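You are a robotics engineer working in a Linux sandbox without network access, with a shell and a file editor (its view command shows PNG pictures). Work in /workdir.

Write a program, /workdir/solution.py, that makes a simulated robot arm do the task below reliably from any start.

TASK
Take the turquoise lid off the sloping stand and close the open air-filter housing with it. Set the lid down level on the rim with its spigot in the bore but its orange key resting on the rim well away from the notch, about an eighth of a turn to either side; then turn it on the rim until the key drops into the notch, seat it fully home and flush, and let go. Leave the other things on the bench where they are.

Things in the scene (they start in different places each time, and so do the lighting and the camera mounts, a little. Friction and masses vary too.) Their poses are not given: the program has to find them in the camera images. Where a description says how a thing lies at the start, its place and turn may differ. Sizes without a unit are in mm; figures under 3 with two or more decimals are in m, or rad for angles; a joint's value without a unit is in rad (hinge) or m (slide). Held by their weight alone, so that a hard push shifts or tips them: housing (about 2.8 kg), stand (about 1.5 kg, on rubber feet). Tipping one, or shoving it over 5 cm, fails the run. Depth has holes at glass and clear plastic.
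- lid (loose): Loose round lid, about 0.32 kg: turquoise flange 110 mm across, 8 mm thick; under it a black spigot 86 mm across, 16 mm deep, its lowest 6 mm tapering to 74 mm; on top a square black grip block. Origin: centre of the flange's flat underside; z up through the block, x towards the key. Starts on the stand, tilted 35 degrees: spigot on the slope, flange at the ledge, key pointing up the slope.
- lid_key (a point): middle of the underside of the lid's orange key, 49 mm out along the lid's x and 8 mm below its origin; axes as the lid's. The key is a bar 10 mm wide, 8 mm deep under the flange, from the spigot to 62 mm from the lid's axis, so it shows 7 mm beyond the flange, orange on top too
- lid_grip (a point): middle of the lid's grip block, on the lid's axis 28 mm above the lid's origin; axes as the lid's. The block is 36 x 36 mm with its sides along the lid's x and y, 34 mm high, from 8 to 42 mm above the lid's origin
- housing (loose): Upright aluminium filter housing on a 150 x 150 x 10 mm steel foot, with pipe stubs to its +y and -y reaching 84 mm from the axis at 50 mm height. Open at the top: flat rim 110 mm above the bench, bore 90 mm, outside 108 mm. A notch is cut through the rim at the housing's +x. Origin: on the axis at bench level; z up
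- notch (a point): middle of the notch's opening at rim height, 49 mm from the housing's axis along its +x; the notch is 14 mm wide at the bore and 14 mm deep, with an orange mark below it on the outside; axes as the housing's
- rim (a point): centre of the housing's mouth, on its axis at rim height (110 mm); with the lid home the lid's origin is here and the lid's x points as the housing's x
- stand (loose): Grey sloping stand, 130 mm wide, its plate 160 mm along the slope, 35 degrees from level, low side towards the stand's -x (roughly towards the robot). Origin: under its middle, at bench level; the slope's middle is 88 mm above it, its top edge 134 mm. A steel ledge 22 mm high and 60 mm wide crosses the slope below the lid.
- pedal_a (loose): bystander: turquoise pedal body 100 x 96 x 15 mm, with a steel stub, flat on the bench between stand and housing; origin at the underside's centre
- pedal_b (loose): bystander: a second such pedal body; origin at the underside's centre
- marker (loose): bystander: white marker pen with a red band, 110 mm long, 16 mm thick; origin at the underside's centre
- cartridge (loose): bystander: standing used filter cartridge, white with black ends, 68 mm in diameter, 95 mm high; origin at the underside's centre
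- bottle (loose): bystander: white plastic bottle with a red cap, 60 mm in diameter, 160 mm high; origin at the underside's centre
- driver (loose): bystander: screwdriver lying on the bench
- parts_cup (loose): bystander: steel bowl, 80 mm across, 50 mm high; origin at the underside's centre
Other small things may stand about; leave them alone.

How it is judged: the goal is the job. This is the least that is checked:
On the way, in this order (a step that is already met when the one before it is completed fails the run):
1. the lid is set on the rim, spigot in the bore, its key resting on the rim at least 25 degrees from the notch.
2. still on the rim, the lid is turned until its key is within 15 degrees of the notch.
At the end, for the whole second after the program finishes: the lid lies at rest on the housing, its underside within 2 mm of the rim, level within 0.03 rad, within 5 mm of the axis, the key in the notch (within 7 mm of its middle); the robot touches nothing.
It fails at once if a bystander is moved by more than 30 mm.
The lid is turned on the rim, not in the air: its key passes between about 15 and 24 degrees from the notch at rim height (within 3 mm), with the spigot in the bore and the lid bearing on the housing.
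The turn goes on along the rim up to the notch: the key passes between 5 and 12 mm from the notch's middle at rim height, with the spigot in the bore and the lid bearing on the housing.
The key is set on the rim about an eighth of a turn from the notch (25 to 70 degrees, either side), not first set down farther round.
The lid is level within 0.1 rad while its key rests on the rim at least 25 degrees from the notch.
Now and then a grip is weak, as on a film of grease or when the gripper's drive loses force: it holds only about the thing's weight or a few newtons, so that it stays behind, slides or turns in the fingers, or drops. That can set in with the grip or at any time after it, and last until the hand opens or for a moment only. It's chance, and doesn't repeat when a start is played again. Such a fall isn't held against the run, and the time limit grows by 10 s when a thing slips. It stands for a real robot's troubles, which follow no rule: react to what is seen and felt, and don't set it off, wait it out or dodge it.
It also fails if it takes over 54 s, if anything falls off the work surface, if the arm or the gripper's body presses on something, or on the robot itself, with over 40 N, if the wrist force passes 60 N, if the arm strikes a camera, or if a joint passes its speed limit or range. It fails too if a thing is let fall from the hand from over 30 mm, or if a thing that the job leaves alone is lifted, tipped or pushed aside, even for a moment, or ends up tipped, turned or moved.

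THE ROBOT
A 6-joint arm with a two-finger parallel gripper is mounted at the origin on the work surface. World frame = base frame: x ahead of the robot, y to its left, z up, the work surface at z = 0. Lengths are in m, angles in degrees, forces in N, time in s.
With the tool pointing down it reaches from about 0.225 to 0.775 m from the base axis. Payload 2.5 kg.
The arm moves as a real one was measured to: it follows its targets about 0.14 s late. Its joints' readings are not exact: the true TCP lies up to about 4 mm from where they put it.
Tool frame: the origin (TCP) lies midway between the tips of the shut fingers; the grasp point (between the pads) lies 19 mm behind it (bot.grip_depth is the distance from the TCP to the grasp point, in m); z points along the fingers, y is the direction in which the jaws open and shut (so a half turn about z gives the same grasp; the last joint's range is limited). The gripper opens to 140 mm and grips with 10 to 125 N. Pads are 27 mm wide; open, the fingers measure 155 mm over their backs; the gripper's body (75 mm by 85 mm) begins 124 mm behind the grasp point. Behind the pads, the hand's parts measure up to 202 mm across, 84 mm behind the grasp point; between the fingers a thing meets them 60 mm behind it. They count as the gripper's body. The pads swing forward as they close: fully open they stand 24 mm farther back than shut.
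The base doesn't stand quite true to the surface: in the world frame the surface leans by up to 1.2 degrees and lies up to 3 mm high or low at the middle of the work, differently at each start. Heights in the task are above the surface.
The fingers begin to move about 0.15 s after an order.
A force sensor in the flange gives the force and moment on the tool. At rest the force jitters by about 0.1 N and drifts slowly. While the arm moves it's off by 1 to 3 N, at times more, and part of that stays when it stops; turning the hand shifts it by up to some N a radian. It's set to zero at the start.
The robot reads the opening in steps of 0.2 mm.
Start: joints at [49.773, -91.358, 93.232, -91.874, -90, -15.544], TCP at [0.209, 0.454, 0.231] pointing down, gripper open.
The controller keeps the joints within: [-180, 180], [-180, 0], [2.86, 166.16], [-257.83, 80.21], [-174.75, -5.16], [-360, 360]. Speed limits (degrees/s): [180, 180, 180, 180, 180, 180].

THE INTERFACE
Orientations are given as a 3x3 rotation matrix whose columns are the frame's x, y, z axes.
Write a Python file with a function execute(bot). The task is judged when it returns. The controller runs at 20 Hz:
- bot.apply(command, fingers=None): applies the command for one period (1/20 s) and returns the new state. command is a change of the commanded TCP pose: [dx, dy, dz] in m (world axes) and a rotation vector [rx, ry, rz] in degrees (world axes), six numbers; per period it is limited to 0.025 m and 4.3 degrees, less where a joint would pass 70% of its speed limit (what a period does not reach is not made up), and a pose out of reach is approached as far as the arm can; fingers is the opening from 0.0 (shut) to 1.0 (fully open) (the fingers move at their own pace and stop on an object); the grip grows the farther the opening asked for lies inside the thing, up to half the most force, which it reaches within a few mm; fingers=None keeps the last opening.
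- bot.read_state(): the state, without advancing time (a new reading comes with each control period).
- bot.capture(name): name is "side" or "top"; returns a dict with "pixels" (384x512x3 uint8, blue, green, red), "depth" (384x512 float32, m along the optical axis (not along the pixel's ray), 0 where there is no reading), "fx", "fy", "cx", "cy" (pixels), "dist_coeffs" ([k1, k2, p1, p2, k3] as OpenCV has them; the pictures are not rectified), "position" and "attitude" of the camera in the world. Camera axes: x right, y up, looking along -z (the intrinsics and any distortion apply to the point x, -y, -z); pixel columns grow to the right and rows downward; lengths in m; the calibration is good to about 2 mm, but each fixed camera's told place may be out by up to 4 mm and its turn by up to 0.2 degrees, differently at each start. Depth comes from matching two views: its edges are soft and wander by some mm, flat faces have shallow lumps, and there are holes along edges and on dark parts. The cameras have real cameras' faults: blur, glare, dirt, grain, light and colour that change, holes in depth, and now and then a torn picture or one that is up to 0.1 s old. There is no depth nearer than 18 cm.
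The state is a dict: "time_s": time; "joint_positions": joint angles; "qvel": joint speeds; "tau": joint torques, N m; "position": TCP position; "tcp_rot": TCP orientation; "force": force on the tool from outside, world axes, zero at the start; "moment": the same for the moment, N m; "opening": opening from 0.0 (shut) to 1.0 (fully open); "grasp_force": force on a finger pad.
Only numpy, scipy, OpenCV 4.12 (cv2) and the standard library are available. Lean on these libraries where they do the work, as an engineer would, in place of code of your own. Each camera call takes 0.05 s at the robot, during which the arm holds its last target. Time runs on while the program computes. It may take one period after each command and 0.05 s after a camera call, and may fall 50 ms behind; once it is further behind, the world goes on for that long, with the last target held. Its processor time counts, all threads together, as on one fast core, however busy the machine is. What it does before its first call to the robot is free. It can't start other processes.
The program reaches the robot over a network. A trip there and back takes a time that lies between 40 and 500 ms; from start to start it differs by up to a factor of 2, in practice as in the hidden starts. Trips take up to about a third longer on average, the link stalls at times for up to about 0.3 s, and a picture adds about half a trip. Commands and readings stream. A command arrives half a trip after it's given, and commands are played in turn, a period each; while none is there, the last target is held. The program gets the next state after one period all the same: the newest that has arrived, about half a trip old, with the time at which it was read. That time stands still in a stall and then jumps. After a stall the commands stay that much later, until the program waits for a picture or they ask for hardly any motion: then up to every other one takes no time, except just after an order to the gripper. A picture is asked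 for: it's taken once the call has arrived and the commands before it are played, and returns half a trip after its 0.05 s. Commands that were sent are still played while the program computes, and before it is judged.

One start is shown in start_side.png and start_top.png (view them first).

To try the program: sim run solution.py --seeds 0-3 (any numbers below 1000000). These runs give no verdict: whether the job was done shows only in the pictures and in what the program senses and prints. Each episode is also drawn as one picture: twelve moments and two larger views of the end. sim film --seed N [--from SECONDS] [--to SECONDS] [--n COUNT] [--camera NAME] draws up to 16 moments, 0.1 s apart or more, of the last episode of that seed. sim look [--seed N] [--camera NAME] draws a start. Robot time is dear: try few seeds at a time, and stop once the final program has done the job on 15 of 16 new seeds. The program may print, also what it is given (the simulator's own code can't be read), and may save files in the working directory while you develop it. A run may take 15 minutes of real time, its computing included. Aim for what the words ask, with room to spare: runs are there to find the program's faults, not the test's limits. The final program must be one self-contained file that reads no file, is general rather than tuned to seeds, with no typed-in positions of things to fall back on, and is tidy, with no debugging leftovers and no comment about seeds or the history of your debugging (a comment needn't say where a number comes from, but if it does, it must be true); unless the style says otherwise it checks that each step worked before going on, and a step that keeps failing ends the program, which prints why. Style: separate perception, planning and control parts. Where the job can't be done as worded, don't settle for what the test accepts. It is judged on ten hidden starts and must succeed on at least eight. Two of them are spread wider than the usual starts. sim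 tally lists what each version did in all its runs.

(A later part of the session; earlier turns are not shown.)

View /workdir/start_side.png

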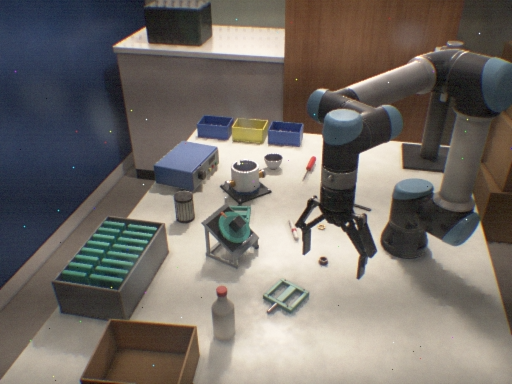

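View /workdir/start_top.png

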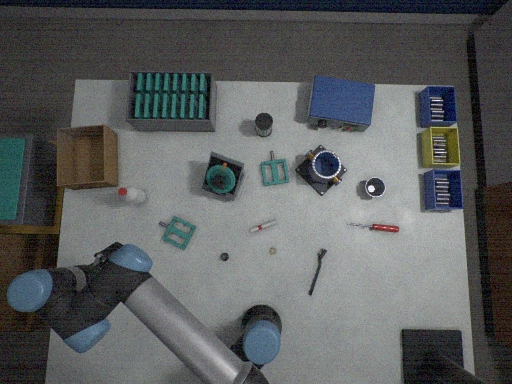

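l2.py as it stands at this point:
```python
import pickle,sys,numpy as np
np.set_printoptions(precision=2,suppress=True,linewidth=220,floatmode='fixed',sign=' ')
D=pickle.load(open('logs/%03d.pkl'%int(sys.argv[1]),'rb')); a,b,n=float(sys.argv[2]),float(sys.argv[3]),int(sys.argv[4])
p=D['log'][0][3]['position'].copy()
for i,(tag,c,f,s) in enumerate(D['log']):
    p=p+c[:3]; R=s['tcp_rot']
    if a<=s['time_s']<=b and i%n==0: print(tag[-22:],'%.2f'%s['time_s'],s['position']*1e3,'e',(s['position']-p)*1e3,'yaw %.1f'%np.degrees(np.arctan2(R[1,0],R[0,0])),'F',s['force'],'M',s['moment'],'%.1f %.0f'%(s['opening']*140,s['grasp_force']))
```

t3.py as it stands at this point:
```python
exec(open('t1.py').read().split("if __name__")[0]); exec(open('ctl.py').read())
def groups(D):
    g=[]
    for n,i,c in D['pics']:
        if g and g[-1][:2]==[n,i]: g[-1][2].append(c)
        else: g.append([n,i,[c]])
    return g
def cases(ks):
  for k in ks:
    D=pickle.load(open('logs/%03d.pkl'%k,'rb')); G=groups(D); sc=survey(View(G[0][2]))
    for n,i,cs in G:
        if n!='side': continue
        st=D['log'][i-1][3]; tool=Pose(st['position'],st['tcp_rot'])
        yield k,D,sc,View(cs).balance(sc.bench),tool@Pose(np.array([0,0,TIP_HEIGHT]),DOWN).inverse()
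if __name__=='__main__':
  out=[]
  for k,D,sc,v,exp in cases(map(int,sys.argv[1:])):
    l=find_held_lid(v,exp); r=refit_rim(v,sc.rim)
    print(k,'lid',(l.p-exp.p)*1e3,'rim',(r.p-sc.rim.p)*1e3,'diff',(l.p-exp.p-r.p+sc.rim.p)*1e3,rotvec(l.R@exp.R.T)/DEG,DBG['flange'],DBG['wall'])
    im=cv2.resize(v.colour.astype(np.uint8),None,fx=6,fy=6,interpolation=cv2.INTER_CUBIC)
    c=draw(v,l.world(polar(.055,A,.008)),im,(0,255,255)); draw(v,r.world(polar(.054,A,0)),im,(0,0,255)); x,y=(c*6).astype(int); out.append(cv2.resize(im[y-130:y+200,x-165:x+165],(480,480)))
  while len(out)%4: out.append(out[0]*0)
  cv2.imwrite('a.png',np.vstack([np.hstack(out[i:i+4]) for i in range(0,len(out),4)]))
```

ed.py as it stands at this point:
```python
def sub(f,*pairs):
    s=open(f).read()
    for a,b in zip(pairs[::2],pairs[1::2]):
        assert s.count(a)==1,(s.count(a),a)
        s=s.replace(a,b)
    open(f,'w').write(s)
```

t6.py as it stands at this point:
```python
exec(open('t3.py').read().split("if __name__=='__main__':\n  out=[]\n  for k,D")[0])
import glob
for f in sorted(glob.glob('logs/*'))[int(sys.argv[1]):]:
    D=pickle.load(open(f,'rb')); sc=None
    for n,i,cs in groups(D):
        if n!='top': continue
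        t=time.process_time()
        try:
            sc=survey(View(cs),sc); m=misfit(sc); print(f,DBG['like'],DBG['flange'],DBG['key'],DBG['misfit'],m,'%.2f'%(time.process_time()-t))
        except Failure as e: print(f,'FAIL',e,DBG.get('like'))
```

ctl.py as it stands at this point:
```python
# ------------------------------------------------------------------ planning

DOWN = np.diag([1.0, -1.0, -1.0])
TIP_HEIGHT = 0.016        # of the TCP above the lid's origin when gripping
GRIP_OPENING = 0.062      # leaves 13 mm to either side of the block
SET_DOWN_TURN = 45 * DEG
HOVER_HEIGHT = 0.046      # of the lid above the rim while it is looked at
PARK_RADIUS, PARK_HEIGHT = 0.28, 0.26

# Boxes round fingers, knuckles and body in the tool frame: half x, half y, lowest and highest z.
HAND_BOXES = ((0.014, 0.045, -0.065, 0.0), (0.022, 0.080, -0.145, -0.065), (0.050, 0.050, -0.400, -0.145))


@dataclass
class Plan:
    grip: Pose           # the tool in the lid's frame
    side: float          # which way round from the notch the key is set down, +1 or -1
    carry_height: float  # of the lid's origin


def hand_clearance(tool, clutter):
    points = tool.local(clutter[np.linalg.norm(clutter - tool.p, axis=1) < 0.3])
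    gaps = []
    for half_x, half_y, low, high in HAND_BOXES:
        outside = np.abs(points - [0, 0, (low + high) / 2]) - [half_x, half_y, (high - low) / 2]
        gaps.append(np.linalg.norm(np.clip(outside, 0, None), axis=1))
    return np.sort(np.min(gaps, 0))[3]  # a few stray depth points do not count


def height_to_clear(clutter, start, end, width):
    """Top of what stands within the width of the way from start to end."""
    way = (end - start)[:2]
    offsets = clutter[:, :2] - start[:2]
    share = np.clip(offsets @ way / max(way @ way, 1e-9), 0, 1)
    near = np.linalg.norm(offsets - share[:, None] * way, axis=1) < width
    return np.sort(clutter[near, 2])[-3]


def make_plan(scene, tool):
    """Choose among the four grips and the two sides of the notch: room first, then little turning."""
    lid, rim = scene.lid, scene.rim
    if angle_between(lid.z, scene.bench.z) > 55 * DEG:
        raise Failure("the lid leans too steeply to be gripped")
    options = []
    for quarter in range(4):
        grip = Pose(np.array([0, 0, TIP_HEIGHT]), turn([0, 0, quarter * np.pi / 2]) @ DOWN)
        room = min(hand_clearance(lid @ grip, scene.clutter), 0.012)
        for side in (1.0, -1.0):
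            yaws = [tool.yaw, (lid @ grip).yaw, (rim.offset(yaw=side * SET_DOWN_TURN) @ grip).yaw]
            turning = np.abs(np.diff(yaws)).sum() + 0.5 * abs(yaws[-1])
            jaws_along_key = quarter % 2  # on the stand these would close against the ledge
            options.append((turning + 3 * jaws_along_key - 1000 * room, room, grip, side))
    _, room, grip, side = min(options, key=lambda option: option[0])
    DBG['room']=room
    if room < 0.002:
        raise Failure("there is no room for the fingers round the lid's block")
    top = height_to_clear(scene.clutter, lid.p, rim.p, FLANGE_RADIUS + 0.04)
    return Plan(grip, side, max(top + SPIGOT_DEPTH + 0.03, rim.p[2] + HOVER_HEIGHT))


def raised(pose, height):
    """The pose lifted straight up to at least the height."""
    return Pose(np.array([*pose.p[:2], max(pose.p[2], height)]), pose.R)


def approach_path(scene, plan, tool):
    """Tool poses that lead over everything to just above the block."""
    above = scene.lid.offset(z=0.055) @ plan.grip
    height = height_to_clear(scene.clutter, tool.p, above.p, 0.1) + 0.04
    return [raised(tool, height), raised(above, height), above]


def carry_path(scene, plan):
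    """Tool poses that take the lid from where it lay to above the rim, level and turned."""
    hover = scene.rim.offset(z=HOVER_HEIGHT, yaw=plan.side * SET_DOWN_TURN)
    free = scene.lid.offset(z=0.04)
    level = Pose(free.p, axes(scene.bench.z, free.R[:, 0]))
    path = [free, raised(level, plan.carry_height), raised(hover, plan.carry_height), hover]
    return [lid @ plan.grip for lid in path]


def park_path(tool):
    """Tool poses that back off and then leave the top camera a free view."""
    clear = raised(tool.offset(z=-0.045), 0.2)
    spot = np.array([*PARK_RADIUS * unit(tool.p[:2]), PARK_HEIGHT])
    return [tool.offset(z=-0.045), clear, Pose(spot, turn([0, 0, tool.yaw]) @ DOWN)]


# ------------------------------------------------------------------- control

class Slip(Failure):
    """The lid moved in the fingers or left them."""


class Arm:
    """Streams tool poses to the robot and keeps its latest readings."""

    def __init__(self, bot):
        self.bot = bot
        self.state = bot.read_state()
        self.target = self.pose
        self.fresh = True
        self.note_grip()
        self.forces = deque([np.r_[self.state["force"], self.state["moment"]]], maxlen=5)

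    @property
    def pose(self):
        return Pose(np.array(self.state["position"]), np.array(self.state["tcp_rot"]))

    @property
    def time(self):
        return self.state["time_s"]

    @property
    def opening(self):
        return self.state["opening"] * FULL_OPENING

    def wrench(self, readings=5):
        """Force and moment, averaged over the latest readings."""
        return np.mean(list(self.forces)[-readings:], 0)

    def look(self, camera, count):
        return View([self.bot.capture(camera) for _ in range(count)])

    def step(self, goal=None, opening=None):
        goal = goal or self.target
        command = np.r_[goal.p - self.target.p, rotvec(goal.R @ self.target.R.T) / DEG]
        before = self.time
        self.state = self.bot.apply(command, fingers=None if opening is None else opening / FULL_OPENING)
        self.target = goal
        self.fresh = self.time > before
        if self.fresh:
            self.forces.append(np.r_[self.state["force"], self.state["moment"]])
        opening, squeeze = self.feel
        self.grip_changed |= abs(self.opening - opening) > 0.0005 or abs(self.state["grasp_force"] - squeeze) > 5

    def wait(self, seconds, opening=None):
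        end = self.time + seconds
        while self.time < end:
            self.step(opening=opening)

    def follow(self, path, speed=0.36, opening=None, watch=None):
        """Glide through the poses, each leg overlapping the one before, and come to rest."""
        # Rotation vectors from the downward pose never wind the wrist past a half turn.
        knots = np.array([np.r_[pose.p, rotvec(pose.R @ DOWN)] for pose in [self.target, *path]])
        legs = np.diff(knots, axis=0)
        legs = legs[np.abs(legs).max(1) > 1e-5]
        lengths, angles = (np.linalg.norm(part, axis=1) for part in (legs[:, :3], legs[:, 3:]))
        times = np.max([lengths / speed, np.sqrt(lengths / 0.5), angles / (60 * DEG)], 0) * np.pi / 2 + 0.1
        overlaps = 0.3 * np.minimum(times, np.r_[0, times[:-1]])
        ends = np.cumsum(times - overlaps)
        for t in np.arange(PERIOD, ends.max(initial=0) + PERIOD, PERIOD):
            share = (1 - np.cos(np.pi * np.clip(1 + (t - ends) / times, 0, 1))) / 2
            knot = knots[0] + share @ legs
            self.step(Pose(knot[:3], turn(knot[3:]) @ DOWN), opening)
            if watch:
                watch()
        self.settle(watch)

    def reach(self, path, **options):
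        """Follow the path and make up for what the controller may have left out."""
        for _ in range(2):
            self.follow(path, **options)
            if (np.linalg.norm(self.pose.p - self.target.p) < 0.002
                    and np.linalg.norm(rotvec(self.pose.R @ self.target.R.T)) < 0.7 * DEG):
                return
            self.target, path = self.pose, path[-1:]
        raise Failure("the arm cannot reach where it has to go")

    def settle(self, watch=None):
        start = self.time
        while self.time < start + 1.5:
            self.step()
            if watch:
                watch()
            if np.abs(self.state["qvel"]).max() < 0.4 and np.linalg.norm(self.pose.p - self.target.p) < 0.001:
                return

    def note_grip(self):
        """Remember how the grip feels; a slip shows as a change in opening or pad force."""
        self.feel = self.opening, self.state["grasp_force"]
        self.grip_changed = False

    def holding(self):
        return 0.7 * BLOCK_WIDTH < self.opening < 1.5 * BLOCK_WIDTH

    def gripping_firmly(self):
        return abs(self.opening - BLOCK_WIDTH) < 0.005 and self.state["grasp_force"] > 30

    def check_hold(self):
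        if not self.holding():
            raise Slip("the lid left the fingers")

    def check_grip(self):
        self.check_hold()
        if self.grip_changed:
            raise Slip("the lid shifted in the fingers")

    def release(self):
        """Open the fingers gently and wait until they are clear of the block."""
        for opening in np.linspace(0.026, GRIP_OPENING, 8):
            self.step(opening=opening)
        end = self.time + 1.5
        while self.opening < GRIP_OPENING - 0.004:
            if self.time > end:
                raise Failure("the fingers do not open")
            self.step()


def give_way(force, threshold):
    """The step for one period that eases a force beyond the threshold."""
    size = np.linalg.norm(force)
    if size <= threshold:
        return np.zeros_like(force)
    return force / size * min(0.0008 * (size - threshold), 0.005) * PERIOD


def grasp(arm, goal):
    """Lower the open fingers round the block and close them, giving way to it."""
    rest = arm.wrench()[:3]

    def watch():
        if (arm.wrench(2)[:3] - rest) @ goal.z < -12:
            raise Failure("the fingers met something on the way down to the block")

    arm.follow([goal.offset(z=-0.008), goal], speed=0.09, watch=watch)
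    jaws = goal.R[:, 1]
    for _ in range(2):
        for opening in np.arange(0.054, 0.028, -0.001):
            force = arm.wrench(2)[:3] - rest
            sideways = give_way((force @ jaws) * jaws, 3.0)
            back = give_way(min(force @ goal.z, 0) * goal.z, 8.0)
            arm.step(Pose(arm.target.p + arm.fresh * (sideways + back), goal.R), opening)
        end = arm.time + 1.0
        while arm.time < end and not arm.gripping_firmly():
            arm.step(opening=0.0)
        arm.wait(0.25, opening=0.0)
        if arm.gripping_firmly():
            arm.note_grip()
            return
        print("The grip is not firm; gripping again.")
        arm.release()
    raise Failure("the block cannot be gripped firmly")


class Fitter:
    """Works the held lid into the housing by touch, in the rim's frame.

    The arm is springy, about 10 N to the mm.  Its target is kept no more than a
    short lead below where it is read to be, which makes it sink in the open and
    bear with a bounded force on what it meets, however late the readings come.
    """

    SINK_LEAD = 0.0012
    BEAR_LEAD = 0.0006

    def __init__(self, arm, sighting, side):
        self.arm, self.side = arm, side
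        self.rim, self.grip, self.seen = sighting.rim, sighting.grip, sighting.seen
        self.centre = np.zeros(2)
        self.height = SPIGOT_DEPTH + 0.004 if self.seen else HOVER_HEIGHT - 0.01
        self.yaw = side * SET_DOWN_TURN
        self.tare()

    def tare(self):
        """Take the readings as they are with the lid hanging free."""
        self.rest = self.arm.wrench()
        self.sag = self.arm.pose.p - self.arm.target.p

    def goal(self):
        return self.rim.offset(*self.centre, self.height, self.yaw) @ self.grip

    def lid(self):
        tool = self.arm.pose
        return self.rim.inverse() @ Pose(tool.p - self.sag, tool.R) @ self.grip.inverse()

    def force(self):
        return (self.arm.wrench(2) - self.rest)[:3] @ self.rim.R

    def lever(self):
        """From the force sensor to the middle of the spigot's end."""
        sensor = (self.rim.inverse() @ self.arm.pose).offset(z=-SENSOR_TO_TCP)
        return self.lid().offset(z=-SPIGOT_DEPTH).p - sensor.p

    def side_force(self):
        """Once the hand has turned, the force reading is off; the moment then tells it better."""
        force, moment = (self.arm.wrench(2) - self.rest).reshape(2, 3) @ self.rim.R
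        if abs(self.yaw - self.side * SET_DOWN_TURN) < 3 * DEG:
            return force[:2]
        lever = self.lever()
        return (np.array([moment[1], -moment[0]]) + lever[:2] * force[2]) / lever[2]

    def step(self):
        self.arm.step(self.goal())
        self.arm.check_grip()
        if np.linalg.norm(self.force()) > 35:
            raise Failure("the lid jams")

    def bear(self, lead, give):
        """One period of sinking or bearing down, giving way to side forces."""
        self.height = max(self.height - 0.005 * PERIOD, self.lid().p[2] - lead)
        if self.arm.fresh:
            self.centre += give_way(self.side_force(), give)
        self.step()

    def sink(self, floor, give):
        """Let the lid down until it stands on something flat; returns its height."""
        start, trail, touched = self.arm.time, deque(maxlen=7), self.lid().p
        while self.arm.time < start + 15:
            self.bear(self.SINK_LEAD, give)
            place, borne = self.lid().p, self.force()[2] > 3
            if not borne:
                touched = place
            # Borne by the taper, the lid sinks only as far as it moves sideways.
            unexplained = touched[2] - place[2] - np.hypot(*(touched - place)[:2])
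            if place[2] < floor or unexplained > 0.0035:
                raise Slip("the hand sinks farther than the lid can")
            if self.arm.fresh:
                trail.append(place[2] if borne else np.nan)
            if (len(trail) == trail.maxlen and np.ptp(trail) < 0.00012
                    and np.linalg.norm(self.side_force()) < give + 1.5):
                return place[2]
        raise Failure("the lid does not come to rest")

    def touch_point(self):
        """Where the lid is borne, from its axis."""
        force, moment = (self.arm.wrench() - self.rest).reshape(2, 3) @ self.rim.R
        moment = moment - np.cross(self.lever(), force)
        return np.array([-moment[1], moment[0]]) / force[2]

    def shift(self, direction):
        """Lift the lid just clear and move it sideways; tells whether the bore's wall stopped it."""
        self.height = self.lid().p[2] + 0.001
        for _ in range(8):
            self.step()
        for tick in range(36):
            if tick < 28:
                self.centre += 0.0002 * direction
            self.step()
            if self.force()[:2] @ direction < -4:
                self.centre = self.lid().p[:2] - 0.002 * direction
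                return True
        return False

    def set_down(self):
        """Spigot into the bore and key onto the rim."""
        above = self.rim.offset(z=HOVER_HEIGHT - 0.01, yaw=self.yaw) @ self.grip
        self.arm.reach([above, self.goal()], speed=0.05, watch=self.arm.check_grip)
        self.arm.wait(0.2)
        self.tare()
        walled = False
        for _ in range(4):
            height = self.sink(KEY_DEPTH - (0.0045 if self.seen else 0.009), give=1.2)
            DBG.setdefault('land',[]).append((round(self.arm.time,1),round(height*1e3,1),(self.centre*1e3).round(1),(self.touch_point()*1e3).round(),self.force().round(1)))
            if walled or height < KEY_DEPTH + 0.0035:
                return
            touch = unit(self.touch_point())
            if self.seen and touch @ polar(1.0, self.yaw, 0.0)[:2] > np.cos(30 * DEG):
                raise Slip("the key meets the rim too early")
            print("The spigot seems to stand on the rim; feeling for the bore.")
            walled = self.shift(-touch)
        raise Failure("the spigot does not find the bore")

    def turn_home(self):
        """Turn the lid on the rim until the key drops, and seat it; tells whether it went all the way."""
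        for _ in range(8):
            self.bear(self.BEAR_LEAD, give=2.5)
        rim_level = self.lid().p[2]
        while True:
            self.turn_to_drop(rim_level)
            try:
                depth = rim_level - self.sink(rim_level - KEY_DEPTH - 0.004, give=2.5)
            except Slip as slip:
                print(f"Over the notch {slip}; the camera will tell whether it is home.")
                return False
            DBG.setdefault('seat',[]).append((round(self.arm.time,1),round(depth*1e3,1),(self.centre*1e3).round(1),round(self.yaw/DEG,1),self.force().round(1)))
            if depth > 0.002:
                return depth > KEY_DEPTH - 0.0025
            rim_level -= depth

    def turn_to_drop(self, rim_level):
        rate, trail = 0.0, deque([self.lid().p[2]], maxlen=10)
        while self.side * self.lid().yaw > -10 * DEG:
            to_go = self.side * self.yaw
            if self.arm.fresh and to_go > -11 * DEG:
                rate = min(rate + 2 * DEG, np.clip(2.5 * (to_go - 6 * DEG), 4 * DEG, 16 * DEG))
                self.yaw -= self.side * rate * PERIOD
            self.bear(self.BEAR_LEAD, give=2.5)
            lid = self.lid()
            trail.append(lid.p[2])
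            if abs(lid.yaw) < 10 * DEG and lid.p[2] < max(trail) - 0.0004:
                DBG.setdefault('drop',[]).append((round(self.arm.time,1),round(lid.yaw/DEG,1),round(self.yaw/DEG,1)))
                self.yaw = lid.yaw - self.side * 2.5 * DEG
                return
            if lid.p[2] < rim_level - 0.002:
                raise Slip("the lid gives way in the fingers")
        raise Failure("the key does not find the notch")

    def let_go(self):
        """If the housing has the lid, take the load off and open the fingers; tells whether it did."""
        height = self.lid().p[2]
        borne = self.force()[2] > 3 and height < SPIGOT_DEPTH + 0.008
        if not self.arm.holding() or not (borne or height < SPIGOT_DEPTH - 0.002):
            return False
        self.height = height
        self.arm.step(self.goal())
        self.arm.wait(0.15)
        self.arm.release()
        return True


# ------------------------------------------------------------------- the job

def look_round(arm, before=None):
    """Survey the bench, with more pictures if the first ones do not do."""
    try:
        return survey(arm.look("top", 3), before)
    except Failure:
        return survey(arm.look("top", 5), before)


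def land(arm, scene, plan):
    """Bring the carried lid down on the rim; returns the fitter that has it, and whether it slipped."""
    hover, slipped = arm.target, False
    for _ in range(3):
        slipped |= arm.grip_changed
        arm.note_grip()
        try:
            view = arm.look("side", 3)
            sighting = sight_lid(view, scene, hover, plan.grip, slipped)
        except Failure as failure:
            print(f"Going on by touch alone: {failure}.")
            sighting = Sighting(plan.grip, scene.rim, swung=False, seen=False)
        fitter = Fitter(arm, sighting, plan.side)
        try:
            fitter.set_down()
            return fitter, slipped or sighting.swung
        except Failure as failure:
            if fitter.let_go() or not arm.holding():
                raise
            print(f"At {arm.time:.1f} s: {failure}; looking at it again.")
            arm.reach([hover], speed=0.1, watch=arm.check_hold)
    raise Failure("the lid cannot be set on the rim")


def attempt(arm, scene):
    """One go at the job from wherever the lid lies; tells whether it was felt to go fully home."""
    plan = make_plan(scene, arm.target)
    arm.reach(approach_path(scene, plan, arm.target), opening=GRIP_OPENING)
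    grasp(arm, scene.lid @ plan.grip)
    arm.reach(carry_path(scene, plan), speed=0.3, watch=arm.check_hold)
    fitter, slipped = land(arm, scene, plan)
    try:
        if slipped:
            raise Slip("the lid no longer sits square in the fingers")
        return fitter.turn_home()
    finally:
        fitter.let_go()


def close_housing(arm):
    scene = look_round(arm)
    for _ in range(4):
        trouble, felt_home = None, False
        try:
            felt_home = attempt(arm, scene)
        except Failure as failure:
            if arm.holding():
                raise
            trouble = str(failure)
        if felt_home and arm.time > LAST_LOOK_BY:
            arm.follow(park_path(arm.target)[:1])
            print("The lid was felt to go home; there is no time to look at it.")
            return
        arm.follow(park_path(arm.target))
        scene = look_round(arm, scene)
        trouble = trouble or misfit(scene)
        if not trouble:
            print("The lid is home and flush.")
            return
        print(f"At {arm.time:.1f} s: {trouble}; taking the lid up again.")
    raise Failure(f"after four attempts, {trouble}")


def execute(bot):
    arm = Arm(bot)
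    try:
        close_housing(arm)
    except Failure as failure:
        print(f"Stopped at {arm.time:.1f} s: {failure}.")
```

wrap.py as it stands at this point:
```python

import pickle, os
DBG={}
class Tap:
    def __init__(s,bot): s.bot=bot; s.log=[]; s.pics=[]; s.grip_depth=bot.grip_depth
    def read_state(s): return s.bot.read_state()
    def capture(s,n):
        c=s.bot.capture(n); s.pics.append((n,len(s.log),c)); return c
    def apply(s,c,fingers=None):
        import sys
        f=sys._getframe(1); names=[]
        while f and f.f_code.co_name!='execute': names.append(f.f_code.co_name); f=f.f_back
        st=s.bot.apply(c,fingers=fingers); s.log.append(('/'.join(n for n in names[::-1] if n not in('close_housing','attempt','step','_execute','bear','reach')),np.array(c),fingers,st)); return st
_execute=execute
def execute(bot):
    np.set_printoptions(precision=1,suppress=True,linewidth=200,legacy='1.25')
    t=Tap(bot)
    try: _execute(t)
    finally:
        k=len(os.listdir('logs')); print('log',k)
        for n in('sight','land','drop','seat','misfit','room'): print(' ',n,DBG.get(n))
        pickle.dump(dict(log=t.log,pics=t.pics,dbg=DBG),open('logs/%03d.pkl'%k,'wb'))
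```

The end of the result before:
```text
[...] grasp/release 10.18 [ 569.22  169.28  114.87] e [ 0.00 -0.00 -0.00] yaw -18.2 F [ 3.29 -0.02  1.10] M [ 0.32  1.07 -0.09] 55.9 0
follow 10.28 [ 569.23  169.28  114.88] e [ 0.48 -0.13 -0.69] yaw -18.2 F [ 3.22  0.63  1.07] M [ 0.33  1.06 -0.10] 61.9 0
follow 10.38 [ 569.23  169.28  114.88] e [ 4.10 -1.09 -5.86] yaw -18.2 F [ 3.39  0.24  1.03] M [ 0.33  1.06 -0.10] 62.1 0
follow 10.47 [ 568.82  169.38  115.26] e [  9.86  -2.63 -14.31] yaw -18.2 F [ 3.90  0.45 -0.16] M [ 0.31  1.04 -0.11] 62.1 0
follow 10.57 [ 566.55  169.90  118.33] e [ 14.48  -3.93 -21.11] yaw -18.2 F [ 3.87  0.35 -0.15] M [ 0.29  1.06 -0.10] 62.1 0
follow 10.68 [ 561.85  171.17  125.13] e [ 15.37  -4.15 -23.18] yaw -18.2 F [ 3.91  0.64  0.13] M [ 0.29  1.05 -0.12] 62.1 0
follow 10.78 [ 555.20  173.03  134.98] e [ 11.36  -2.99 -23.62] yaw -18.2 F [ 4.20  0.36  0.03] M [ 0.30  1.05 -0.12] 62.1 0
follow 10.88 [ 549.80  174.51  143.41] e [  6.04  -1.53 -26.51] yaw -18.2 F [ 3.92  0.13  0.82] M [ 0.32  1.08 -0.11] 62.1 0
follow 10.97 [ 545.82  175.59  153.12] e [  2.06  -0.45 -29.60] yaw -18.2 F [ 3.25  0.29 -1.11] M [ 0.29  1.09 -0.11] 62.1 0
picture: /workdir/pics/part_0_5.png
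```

```bash
cd /workdir; python3 l2.py 14 6.8 13.8 3 | awk '{print $1,$2,$(NF-1),$NF}' | paste - - - ; python3 l2.py 5 6.8 16 12 | awk '{print $1,$2,$(NF-1),$NF}' | paste - - -; OMP_NUM_THREADS=1 python3 t3.py 14 5
```

View /workdir/a.png

```text
grasp 6.80 42.3 0	grasp 6.93 40.0 0	grasp 7.10 36.3 1
grasp 7.24 34.8 35	grasp/wait 7.40 33.8 61	follow 7.54 33.8 61
follow 7.70 33.7 61	follow 7.85 33.7 61	follow 7.98 33.7 61
follow 8.10 33.7 61	follow 8.29 33.7 61	follow 8.45 33.7 61
follow 8.60 33.7 61	follow 8.75 33.7 61	follow 8.90 33.7 61
follow 9.05 33.7 61	follow 9.20 33.7 61	follow 9.28 33.7 61
follow 9.50 33.7 61	follow 9.65 33.7 61	follow 9.80 33.7 61
follow 9.95 33.7 61	follow 10.08 33.7 61	follow 10.25 33.7 61
follow 10.40 33.7 61	follow 10.54 33.7 61	follow 10.70 33.7 61
follow 10.85 33.7 61	follow 11.00 33.7 61	follow 11.15 33.7 61
follow 11.30 33.7 61	follow 11.45 33.7 61	follow 11.60 33.7 61
follow 11.75 33.7 61	follow/settle 11.90 33.7 61	follow/settle 12.05 33.7 61
follow/settle 12.20 33.7 61	land/set_down/follow 13.01 33.7 61	land/set_down/follow 13.16 33.3 65
land/set_down/follow 13.31 33.3 65	land/set_down/follow 13.46 33.3 65	land/set_down/follow 13.61 33.3 65
land/set_down/follow 13.74 33.3 65		
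grasp 6.97 39.1 0	follow 7.58 33.8 61	follow 8.10 33.7 61
follow 8.78 33.7 61	follow 9.28 33.7 61	follow 9.97 33.7 61
follow 10.57 33.7 61	follow 11.18 33.7 61	follow/settle 11.77 33.7 61
__init__/follow 12.95 33.7 61	__init__/follow 13.55 33.7 61	__init__/wait 14.15 33.7 61
set_down/sink 14.74 33.7 61	set_down/sink 15.26 33.7 62	set_down/sink 15.95 33.7 62
14 lid [-0.3  3.3  2. ] rim [3.6 1.2 1.1] diff [-3.8  2.1  0.9] [-5.6 -1.  -0. ] (74, 125, -2.7, 0.25) (281, 2.9)
14 lid [0.4 2.9 1.6] rim [3.4 1.4 1.2] diff [-2.9  1.4  0.4] [-5.2 -1.9 -0. ] (74, 117, -2.6, 0.36) (288, 3.0)
5 lid [-0.   2.9  2. ] rim [ 2.9 -0.1  1.1] diff [-3.   2.9  0.9] [-6.4 -1.3 -0.1] (74, 135, -2.8, 0.31) (298, 2.9)
5 lid [-0.7  1.8  1.8] rim [1.6 0.9 1.2] diff [-2.3  1.   0.7] [-6.6 -0.  -0. ] (74, 134, -2.6, 0.33) (287, 2.9)
```

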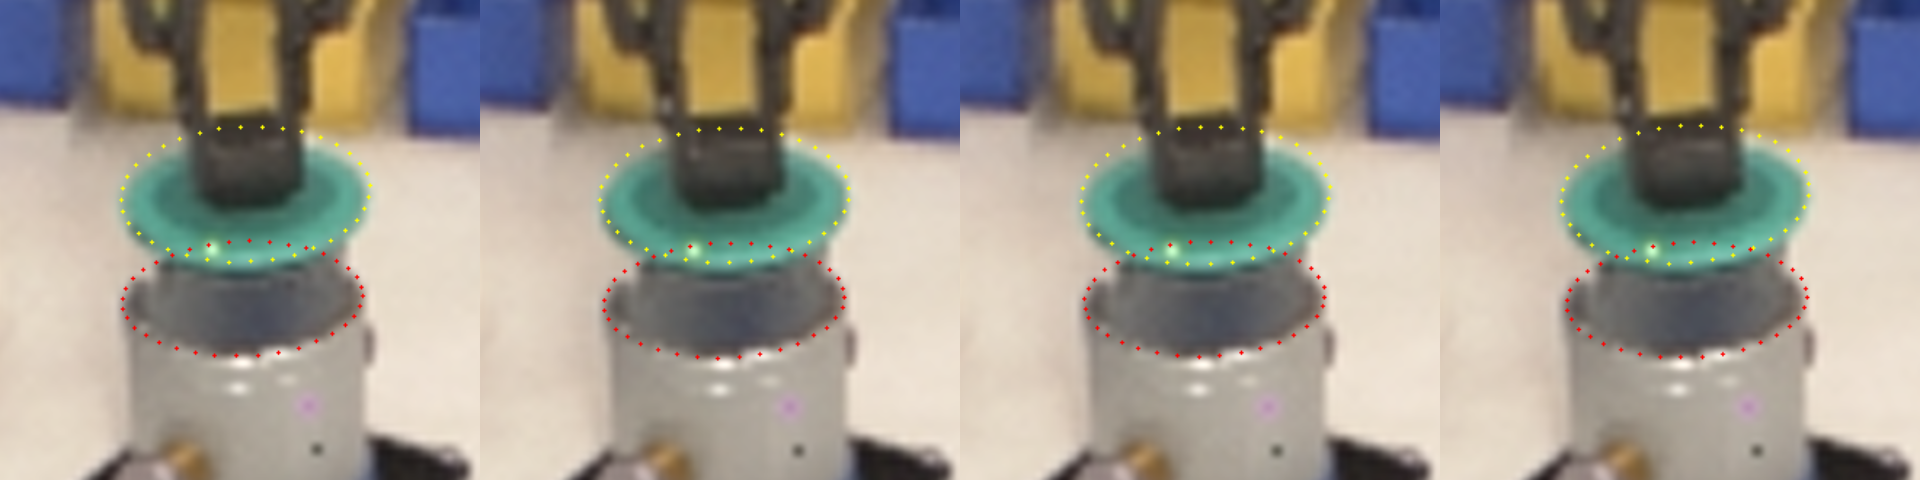

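```bash
cd /workdir; python3 - <<'E'
from ed import sub
sub('ctl.py','''> 0.0005 or abs(self.state["grasp_force"] - squeeze) > 5''','''> 0.00033 or abs(self.state["grasp_force"] - squeeze) > 3.5''',
"KEY_DEPTH + 0.0035:","KEY_DEPTH + 0.0045:",
'''    for _ in range(2):
        for opening in np.arange(0.054, 0.028, -0.001):''','''    for widest in (0.054, 0.042, 0.042, 0.042):
        for opening in np.arange(widest, 0.028, -0.001):''')
sub('wrap.py',"        st=s.bot.apply","""        tag='/'.join(names[::-1])
        if INJ and not hasattr(s,'n') and INJ[0](tag,s): s.n=0; print('inject at',s.log[-1][3]['time_s'])
        if hasattr(s,'n'):
            s.n+=1
            if s.n<=INJ[2]: fingers=INJ[1]/140
            elif s.n==INJ[2]+1 and fingers is None: fingers=0.
        st=s.bot.apply""","DBG={}\n","""DBG={}
INJ=None
def after(name,n):
    def f(tag,s):
        if name=='carry': ok=any('grasp' in l[0] for l in s.log) and 'grasp' not in tag
        else: ok=name in tag
        s.c=getattr(s,'c',0)+ok
        return s.c>=n
    return f
""")
import pickle,numpy as np
for k in range(11,19):
    L=pickle.load(open('logs/%03d.pkl'%k,'rb'))['log']
    I=[i for i,l in enumerate(L) if l[0].startswith('land/set_down') or l[0].startswith('turn_home')]
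    o=np.array([L[i][3]['opening']*140 for i in I]); g=np.array([L[i][3]['grasp_force'] for i in I]); print(k,np.unique(o.round(2)),(g.max()-g[0]).round(1),(g.min()-g[0]).round(1))
E
mk(){ cat head.py perc.py ctl.py wrap.py > $1.py; echo "INJ=$2" >> $1.py; }
mk ia "(after('carry',42),40,8)"; mk ib "(after('carry',12),36.6,2)"; mk ic "(after('turn_to_drop',25),36.6,4)"; mk id "(after('carry',30),40,8)"
F='drawn\|printed\|room'
sim run ia.py --seeds 19-20 | grep -v $F; sim run ib.py --seeds 21 | grep -v $F; sim run ic.py --seeds 22 | grep -v $F;  sim run id.py --seeds 23 | grep -v $F; ls -t pics | head -5
```

```text
11 [33.47] 1.1 -0.0
12 [33.47] 1.5 -0.0
13 [33.66] 1.6 -0.0
14 [33.29 33.66] 4.2 -2.8
15 [33.47] 1.8 -0.0
16 [33.47] 1.1 -0.0
17 [33.47] 1.3 -0.0
18 [33.85] 1.5 -0.0
seed 19: ran (38.45 s, 0.28 s of it while the program computed)
  peaks (forces smoothed over 0.04 s; joint_speed as a share of its limit): {'wrist_N': 16.22, 'joint_speed': 0.4}
    inject at 9.2
    At 11.8 s: the lid left the fingers; taking the lid up again.
    The lid is home and flush.
    log 19
      sight [(array([-0.6,  1.4, -0.5]), array([-4.3, -2.1, -0.4]), 1.5)]
      land [(26.5, 7.7, array([-1.3, -3.5]), array([41., 36.]), array([ 1. ,  0.4, 12.3]))]
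      drop [(31.1, 3.4, 2.1)]
      seat [(33.3, 7.4, array([-1.4, -3.5]), 0.9, array([-4.2, -1.5, 18.6]))]
      misfit (array([-1.5,  0.2,  0.1]), 0.0, 0.1)
seed 20: ran (44.63 s, 0.9 s of it while the program computed)
  peaks (forces smoothed over 0.04 s; joint_speed as a share of its limit): {'wrist_N': 13.32, 'joint_speed': 0.52}
    inject at 8.975
    At 12.2 s: the lid left the fingers; taking the lid up again.
    The spigot seems to stand on the rim; feeling for the bore.
    The lid is home and flush.
    log 20
      sight [(array([-0.7, -5.5, -1.2]), array([ 1.7, -0.9,  0. ]), 3.7)]
      land [(26.5, 13.3, array([-0.4,  0.1]), array([ 3., 53.]), array([-2.5,  0.5, 13.7])), (32.7, 4.8, array([-2.2, -7.4]), array([36., 36.]), array([-1.4,  0.4, 11.7]))]
      drop [(37.0, 5.1, 3.9)]
      seat [(39.0, 5.5, array([-3.5, -4.9]), 2.6, array([ 1. ,  3.5, 13.5]))]
      misfit (array([ 0.5, -1.3, -0.3]), 0.0, 3.1)
2 run
seed 21: ran (44.68 s, 0.38 s of it while the program computed)
  peaks (forces smoothed over 0.04 s; joint_speed as a share of its limit): {'wrist_N': 11.12, 'joint_speed': 0.46}
    inject at 8.1583
    At 20.1 s: the lid no longer sits square in the fingers; taking the lid up again.
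    The lid is home and flush.
    log 21
      sight [(array([-9.8,  4.5, -9.8]), array([-2.3,  3.6,  0.1]), -4.4), (array([-1. ,  5.3,  0.2]), array([-3.5, -1.3,  0.1]), 0.3)]
      land [(16.5, 8.6, array([-0.6, -0.6]), array([24., 38.]), array([-0.5,  0.2,  8.5])), (32.8, 8.7, array([-1.1, -0.3]), array([23., 33.]), array([-0.8,  0.3,  9.6]))]
      drop [(36.8, 5.2, 4.3)]
      seat [(38.9, 7.1, array([-1.1, -0.3]), 2.7, array([-1.1, -2.1, 10.7]))]
      misfit (array([-0.2, -0.9,  0.1]), 0.0, 1.8)
1 run
seed 22: ran (53.18 s, 0.6 s of it while the program computed)
  peaks (forces smoothed over 0.04 s; joint_speed as a share of its limit): {'wrist_N': 16.78, 'joint_speed': 0.39}
    inject at 21.1167
    At 25.5 s: the lid shifted in the fingers; taking the lid up again.
    The lid was felt to go home; there is no time to look at it.
    log 22
      sight [(array([ 2. , -3.7, -4.2]), array([-3.2,  0.8,  0. ]), -1.2), (array([ 3.8, -0. , -1.1]), array([-3.9, -0.4,  0. ]), -1.2)]
      land [(19.5, 6.1, array([ 2. , -3.2]), array([26., 41.]), array([-2.3, -0. , 10. ])), (42.3, 7.0, array([ 2.3, -1.8]), array([36., 27.]), array([-2.1,  0.3, 10.4]))]
      drop [(47.1, 3.4, 1.9)]
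      seat [(49.7, 7.0, array([ 2.2, -1.7]), 0.9, array([-2.6,  2.5, 12.1]))]
      misfit None
1 run
seed 23: ran (15.94 s, 0.56 s of it while the program computed)
  peaks (forces smoothed over 0.04 s; joint_speed as a share of its limit): {'wrist_N': 14.76, 'joint_speed': 0.48}
    inject at 9.625
    Stopped at 12.8 s: the lid is not to be seen lying block upward.
    log 23
      sight None
      land None
      drop None
      seat None
      misfit None
1 run
film_38_23.png
film_37_22.png
film_36_21.png
film_35_20.png
film_35_19.png
```

View /workdir/pics/film_38_23.png

View /workdir/pics/film_35_20.png

```bash
cd /workdir; OMP_NUM_THREADS=1 python3 t6.py 19; OMP_NUM_THREADS=1 python3 t3.py 19 20 21;  python3 l2.py 20 14 19 4
```

View /workdir/a.png

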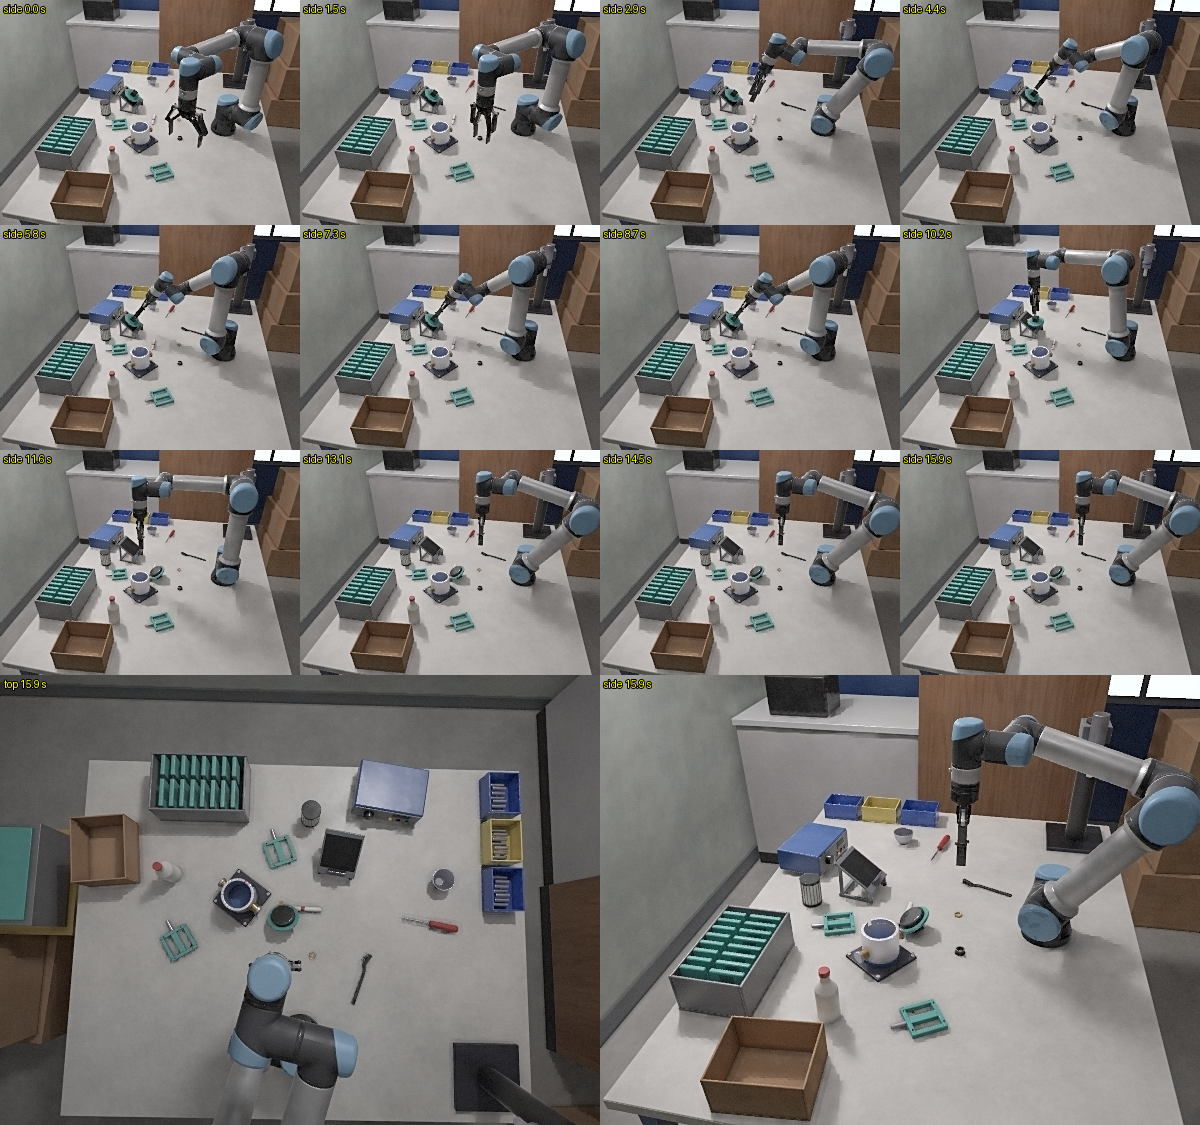

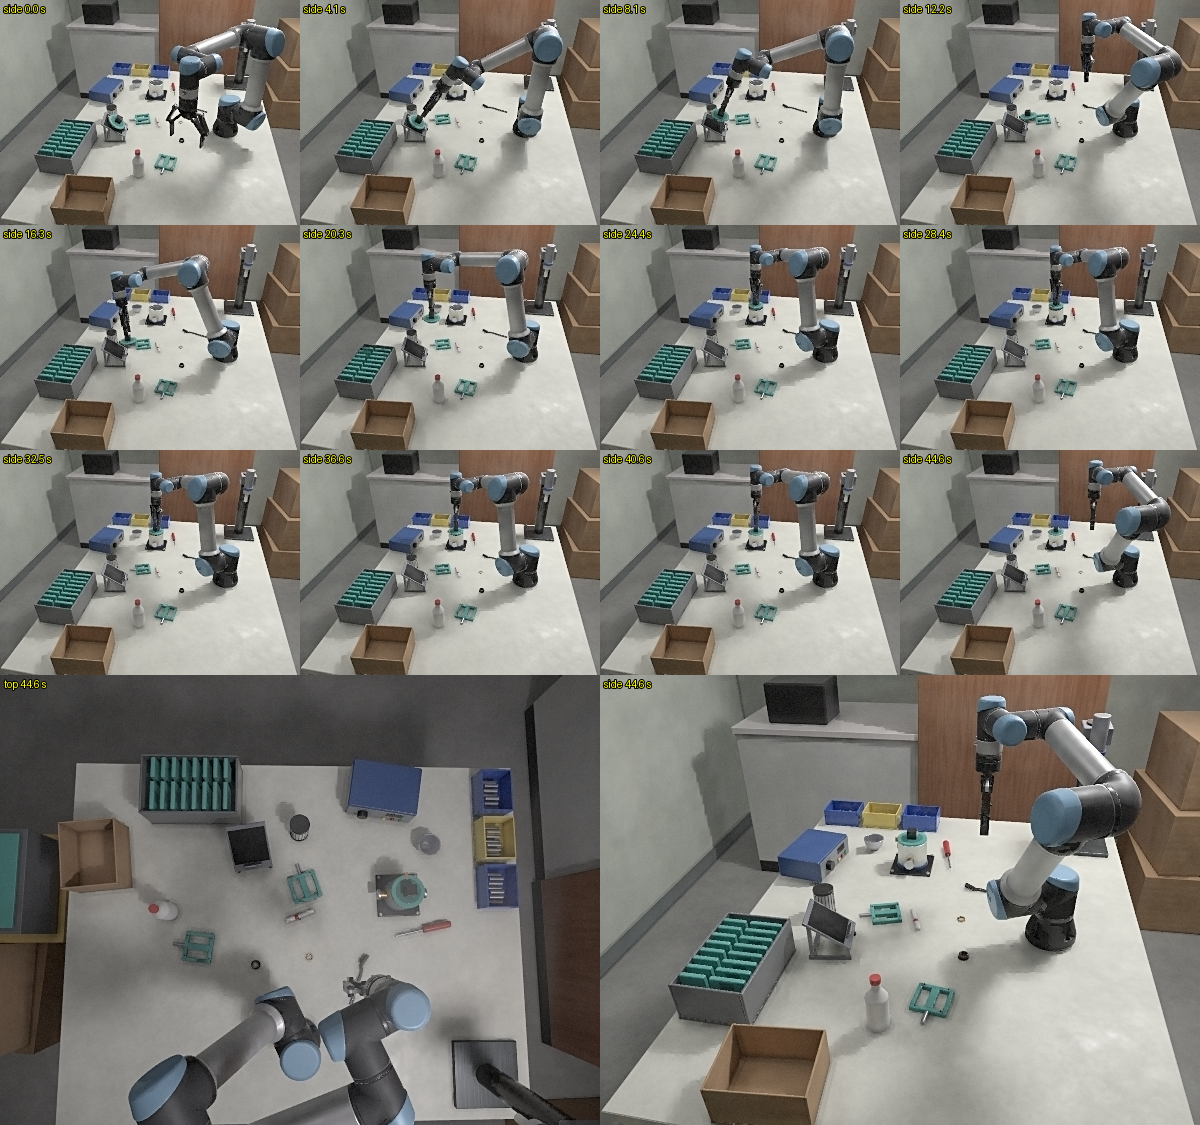

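```text
logs/019.pkl [0.7] (89, 239, -0.5, 0.37) (0.13, -0.22) (array([-243.7,  279.1,   -8.2]), np.float64(35.0), np.float64(28.7)) the lid is not on the housing 0.39
logs/019.pkl [0.85] (90, 315, -1.0, 0.34) (0.11, -0.22) (array([-127.3,   79.2,  -93.8]), np.float64(0.0), np.float64(27.9)) the lid is not on the housing 0.18
logs/019.pkl [0.85] (90, 356, -0.3, 0.31) (0.12, -0.23) (array([-1.5,  0.2,  0.1]), np.float64(0.0), np.float64(0.1)) None 0.17
logs/020.pkl [0.86] (90, 304, -0.3, 0.45) (0.15, -0.23) (array([154.9, 510.8,  -8.8]), np.float64(35.0), np.float64(6.6)) the lid is not on the housing 0.32
logs/020.pkl [0.82] (85, 252, -1.4, 0.48) (0.09, -0.23) (array([131.5, 334. , -85.4]), np.float64(13.6), np.float64(3.9)) the lid is not on the housing 0.11
logs/020.pkl [0.88] (90, 322, -1.4, 0.44) (0.19, -0.27) (array([ 0.5, -1.3, -0.3]), np.float64(0.0), np.float64(3.1)) None 0.14
logs/021.pkl [0.83] (90, 293, -0.3, 0.23) (0.15, -0.21) (array([  63.3, -211.7,   -8.8]), np.float64(35.0), np.float64(17.9)) the lid is not on the housing 0.33
logs/021.pkl [0.88] (89, 356, -0.7, 0.38) (0.16, -0.21) (array([ 0.6, -1.3,  4.6]), np.float64(4.7), np.float64(43.7)) the lid is not flush with the rim 0.31
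logs/021.pkl [0.89] (90, 340, -0.9, 0.43) (0.16, -0.2) (array([-0.2, -0.9,  0.1]), np.float64(0.0), np.float64(1.8)) None 0.23
logs/022.pkl [0.85] (90, 303, -0.1, 0.56) (0.17, -0.21) (array([-109.9,  347.4,   -7.8]), np.float64(35.0), np.float64(14.4)) the lid is not on the housing 0.24
logs/022.pkl [0.84] (90, 339, -1.0, 0.53) (0.14, -0.21) (array([-0.8,  0.8,  4.1]), np.float64(4.3), np.float64(25.0)) the lid is not flush with the rim 0.12
logs/023.pkl [0.87] (86, 211, -0.6, 0.27) (0.09, -0.1) (array([ 303.3, -195.3,   -8.1]), np.float64(35.0), np.float64(26.4)) the lid is not on the housing 0.22
logs/023.pkl FAIL the lid is not to be seen lying block upward [0.0]
19 lid [ 6.  -2.9  0.3] rim [ 6.6 -3.3  0.6] diff [-0.6  0.5 -0.3] [-4.2 -2.  -0.1] (77, 133, -2.7, 0.61) (368, 2.4)
20 lid [ 6.6 -2.9 -5. ] rim [ 7.9  2.7 -4.1] diff [-1.3 -5.5 -0.9] [ 1.6 -1.   0. ] (74, 82, -1.2, 0.76) (250, 2.9)
21 lid [-14.8  -0.1 -20.1] rim [ -5.2  -4.7 -10.5] diff [-9.6  4.5 -9.6] [-2.3  3.5  0.1] (76, 181, -1.9, 0.57) (434, 2.2)
21 lid [-6.3 -0.1 -9.9] rim [ -4.9  -5.4 -10.4] diff [-1.4  5.4  0.5] [-3.4 -1.4  0.1] (77, 208, -1.7, 0.63) (441, 2.2)
follow 14.02 [474.39 -62.83 239.52] e [-83.47 -18.06   9.35] yaw 17.9 F [ 4.03 -0.68 -0.84] M [-0.18 -0.25  0.06] 62.1 0
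follow 14.22 [535.47 -49.97 233.17] e [-65.30 -14.13   7.28] yaw 12.8 F [ 3.22 -1.67  0.12] M [-0.23 -0.34  0.07] 62.1 0
follow 14.42 [584.62 -39.54 227.86] e [-38.73  -8.40  14.68] yaw 8.7 F [ 4.81 -0.77  0.36] M [-0.28 -0.41  0.07] 62.1 0
follow 14.62 [615.61 -33.01 219.81] e [-10.39  -2.42  41.65] yaw 6.2 F [ 4.39 -1.56  0.63] M [-0.29 -0.42  0.06] 62.1 0
follow 14.80 [625.24 -30.94 195.71] e [-0.76 -0.35 59.63] yaw 5.4 F [ 4.00 -2.03 -0.32] M [-0.31 -0.37  0.07] 62.1 0
follow 15.02 [626.24 -30.69 152.49] e [ 0.24 -0.10 44.72] yaw 5.3 F [ 4.18 -1.24  0.30] M [-0.34 -0.34  0.09] 62.1 0
follow/settle 15.22 [625.98 -30.59 117.69] e [-0.02  0.00 14.00] yaw 5.3 F [ 4.20 -1.83 -0.28] M [-0.35 -0.35  0.09] 62.1 0
follow/settle 15.41 [625.88 -30.55 104.88] e [-0.12  0.04  1.18] yaw 5.3 F [ 4.38 -0.65  0.52] M [-0.35 -0.34  0.08] 62.1 0
grasp/follow 15.62 [625.99 -30.59 103.74] e [ 0.04 -0.05  0.38] yaw 5.3 F [ 3.71 -1.09  0.41] M [-0.34 -0.34  0.09] 62.1 0
grasp/follow 15.82 [625.97 -30.54 103.27] e [ 1.16 -1.23  7.43] yaw 5.3 F [ 4.21 -0.84  0.63] M [-0.35 -0.34  0.08] 62.1 0
grasp/follow 16.02 [625.06 -29.52  96.96] e [ 2.41 -2.53 15.41] yaw 5.2 F [ 4.18 -1.15  0.12] M [-0.34 -0.34  0.10] 62.1 0
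grasp/follow 16.21 [623.14 -27.46  84.32] e [ 2.70 -2.86 17.42] yaw 5.2 F [ 4.63 -1.57 -0.11] M [-0.35 -0.34  0.10] 62.1 0
grasp/follow 16.41 [620.86 -25.06  69.67] e [ 1.71 -1.84 11.28] yaw 5.3 F [ 4.32 -2.28  0.49] M [-0.35 -0.34  0.08] 62.1 0
grasp/follow 16.62 [619.29 -23.39  59.51] e [ 1.21 -1.33  8.23] yaw 5.3 F [ 4.86 -0.96  0.36] M [-0.35 -0.34  0.09] 62.1 0
grasp/follow/settle 16.82 [618.28 -22.27  52.59] e [ 0.40 -0.42  2.59] yaw 5.3 F [ 4.32 -1.57  0.31] M [-0.34 -0.34  0.08] 62.1 0
grasp/follow/settle 17.02 [617.87 -21.87  50.14] e [-0.01 -0.02  0.13] yaw 5.3 F [ 4.34 -1.63  0.20] M [-0.34 -0.35  0.10] 62.1 0
grasp 17.22 [617.88 -21.85  50.02] e [ 0.00 -0.00  0.01] yaw 5.3 F [ 4.38 -1.87  0.50] M [-0.35 -0.34  0.10] 62.1 0
grasp 17.42 [617.88 -21.85  50.01] e [ 0.00 -0.00  0.00] yaw 5.3 F [ 4.74 -1.50  0.04] M [-0.36 -0.35  0.09] 52.0 0
grasp 17.62 [617.88 -21.85  50.00] e [ 0.00 -0.00 -0.00] yaw 5.3 F [ 4.55 -1.63  0.29] M [-0.34 -0.35  0.10] 48.1 0
grasp 17.81 [617.88 -21.85  50.00] e [ 0.00 -0.00 -0.00] yaw 5.3 F [ 4.47 -1.43  0.37] M [-0.34 -0.34  0.10] 44.1 0
grasp 18.02 [617.88 -21.85  50.00] e [ 0.00 -0.00 -0.00] yaw 5.3 F [ 3.88 -1.83  0.30] M [-0.34 -0.34  0.10] 40.0 0
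grasp 18.21 [617.89 -21.84  50.02] e [ 0.02  0.01  0.02] yaw 5.3 F [ 4.43 -1.63  0.47] M [-0.34 -0.33  0.10] 36.3 4
grasp/wait 18.42 [618.03 -21.87  50.23] e [ 0.15 -0.02  0.22] yaw 5.3 F [ 4.16 -1.14  2.62] M [-0.23 -0.21  0.12] 33.8 48
grasp/wait 18.61 [618.04 -21.88  50.29] e [ 0.17 -0.03  0.28] yaw 5.3 F [ 3.95 -1.56  3.41] M [-0.21 -0.14  0.12] 33.3 61
follow 18.81 [618.00 -21.91  50.40] e [ -1.64   1.84 -11.24] yaw 5.3 F [ 4.54 -1.21  0.78] M [-0.34 -0.42  0.11] 33.3 61
```

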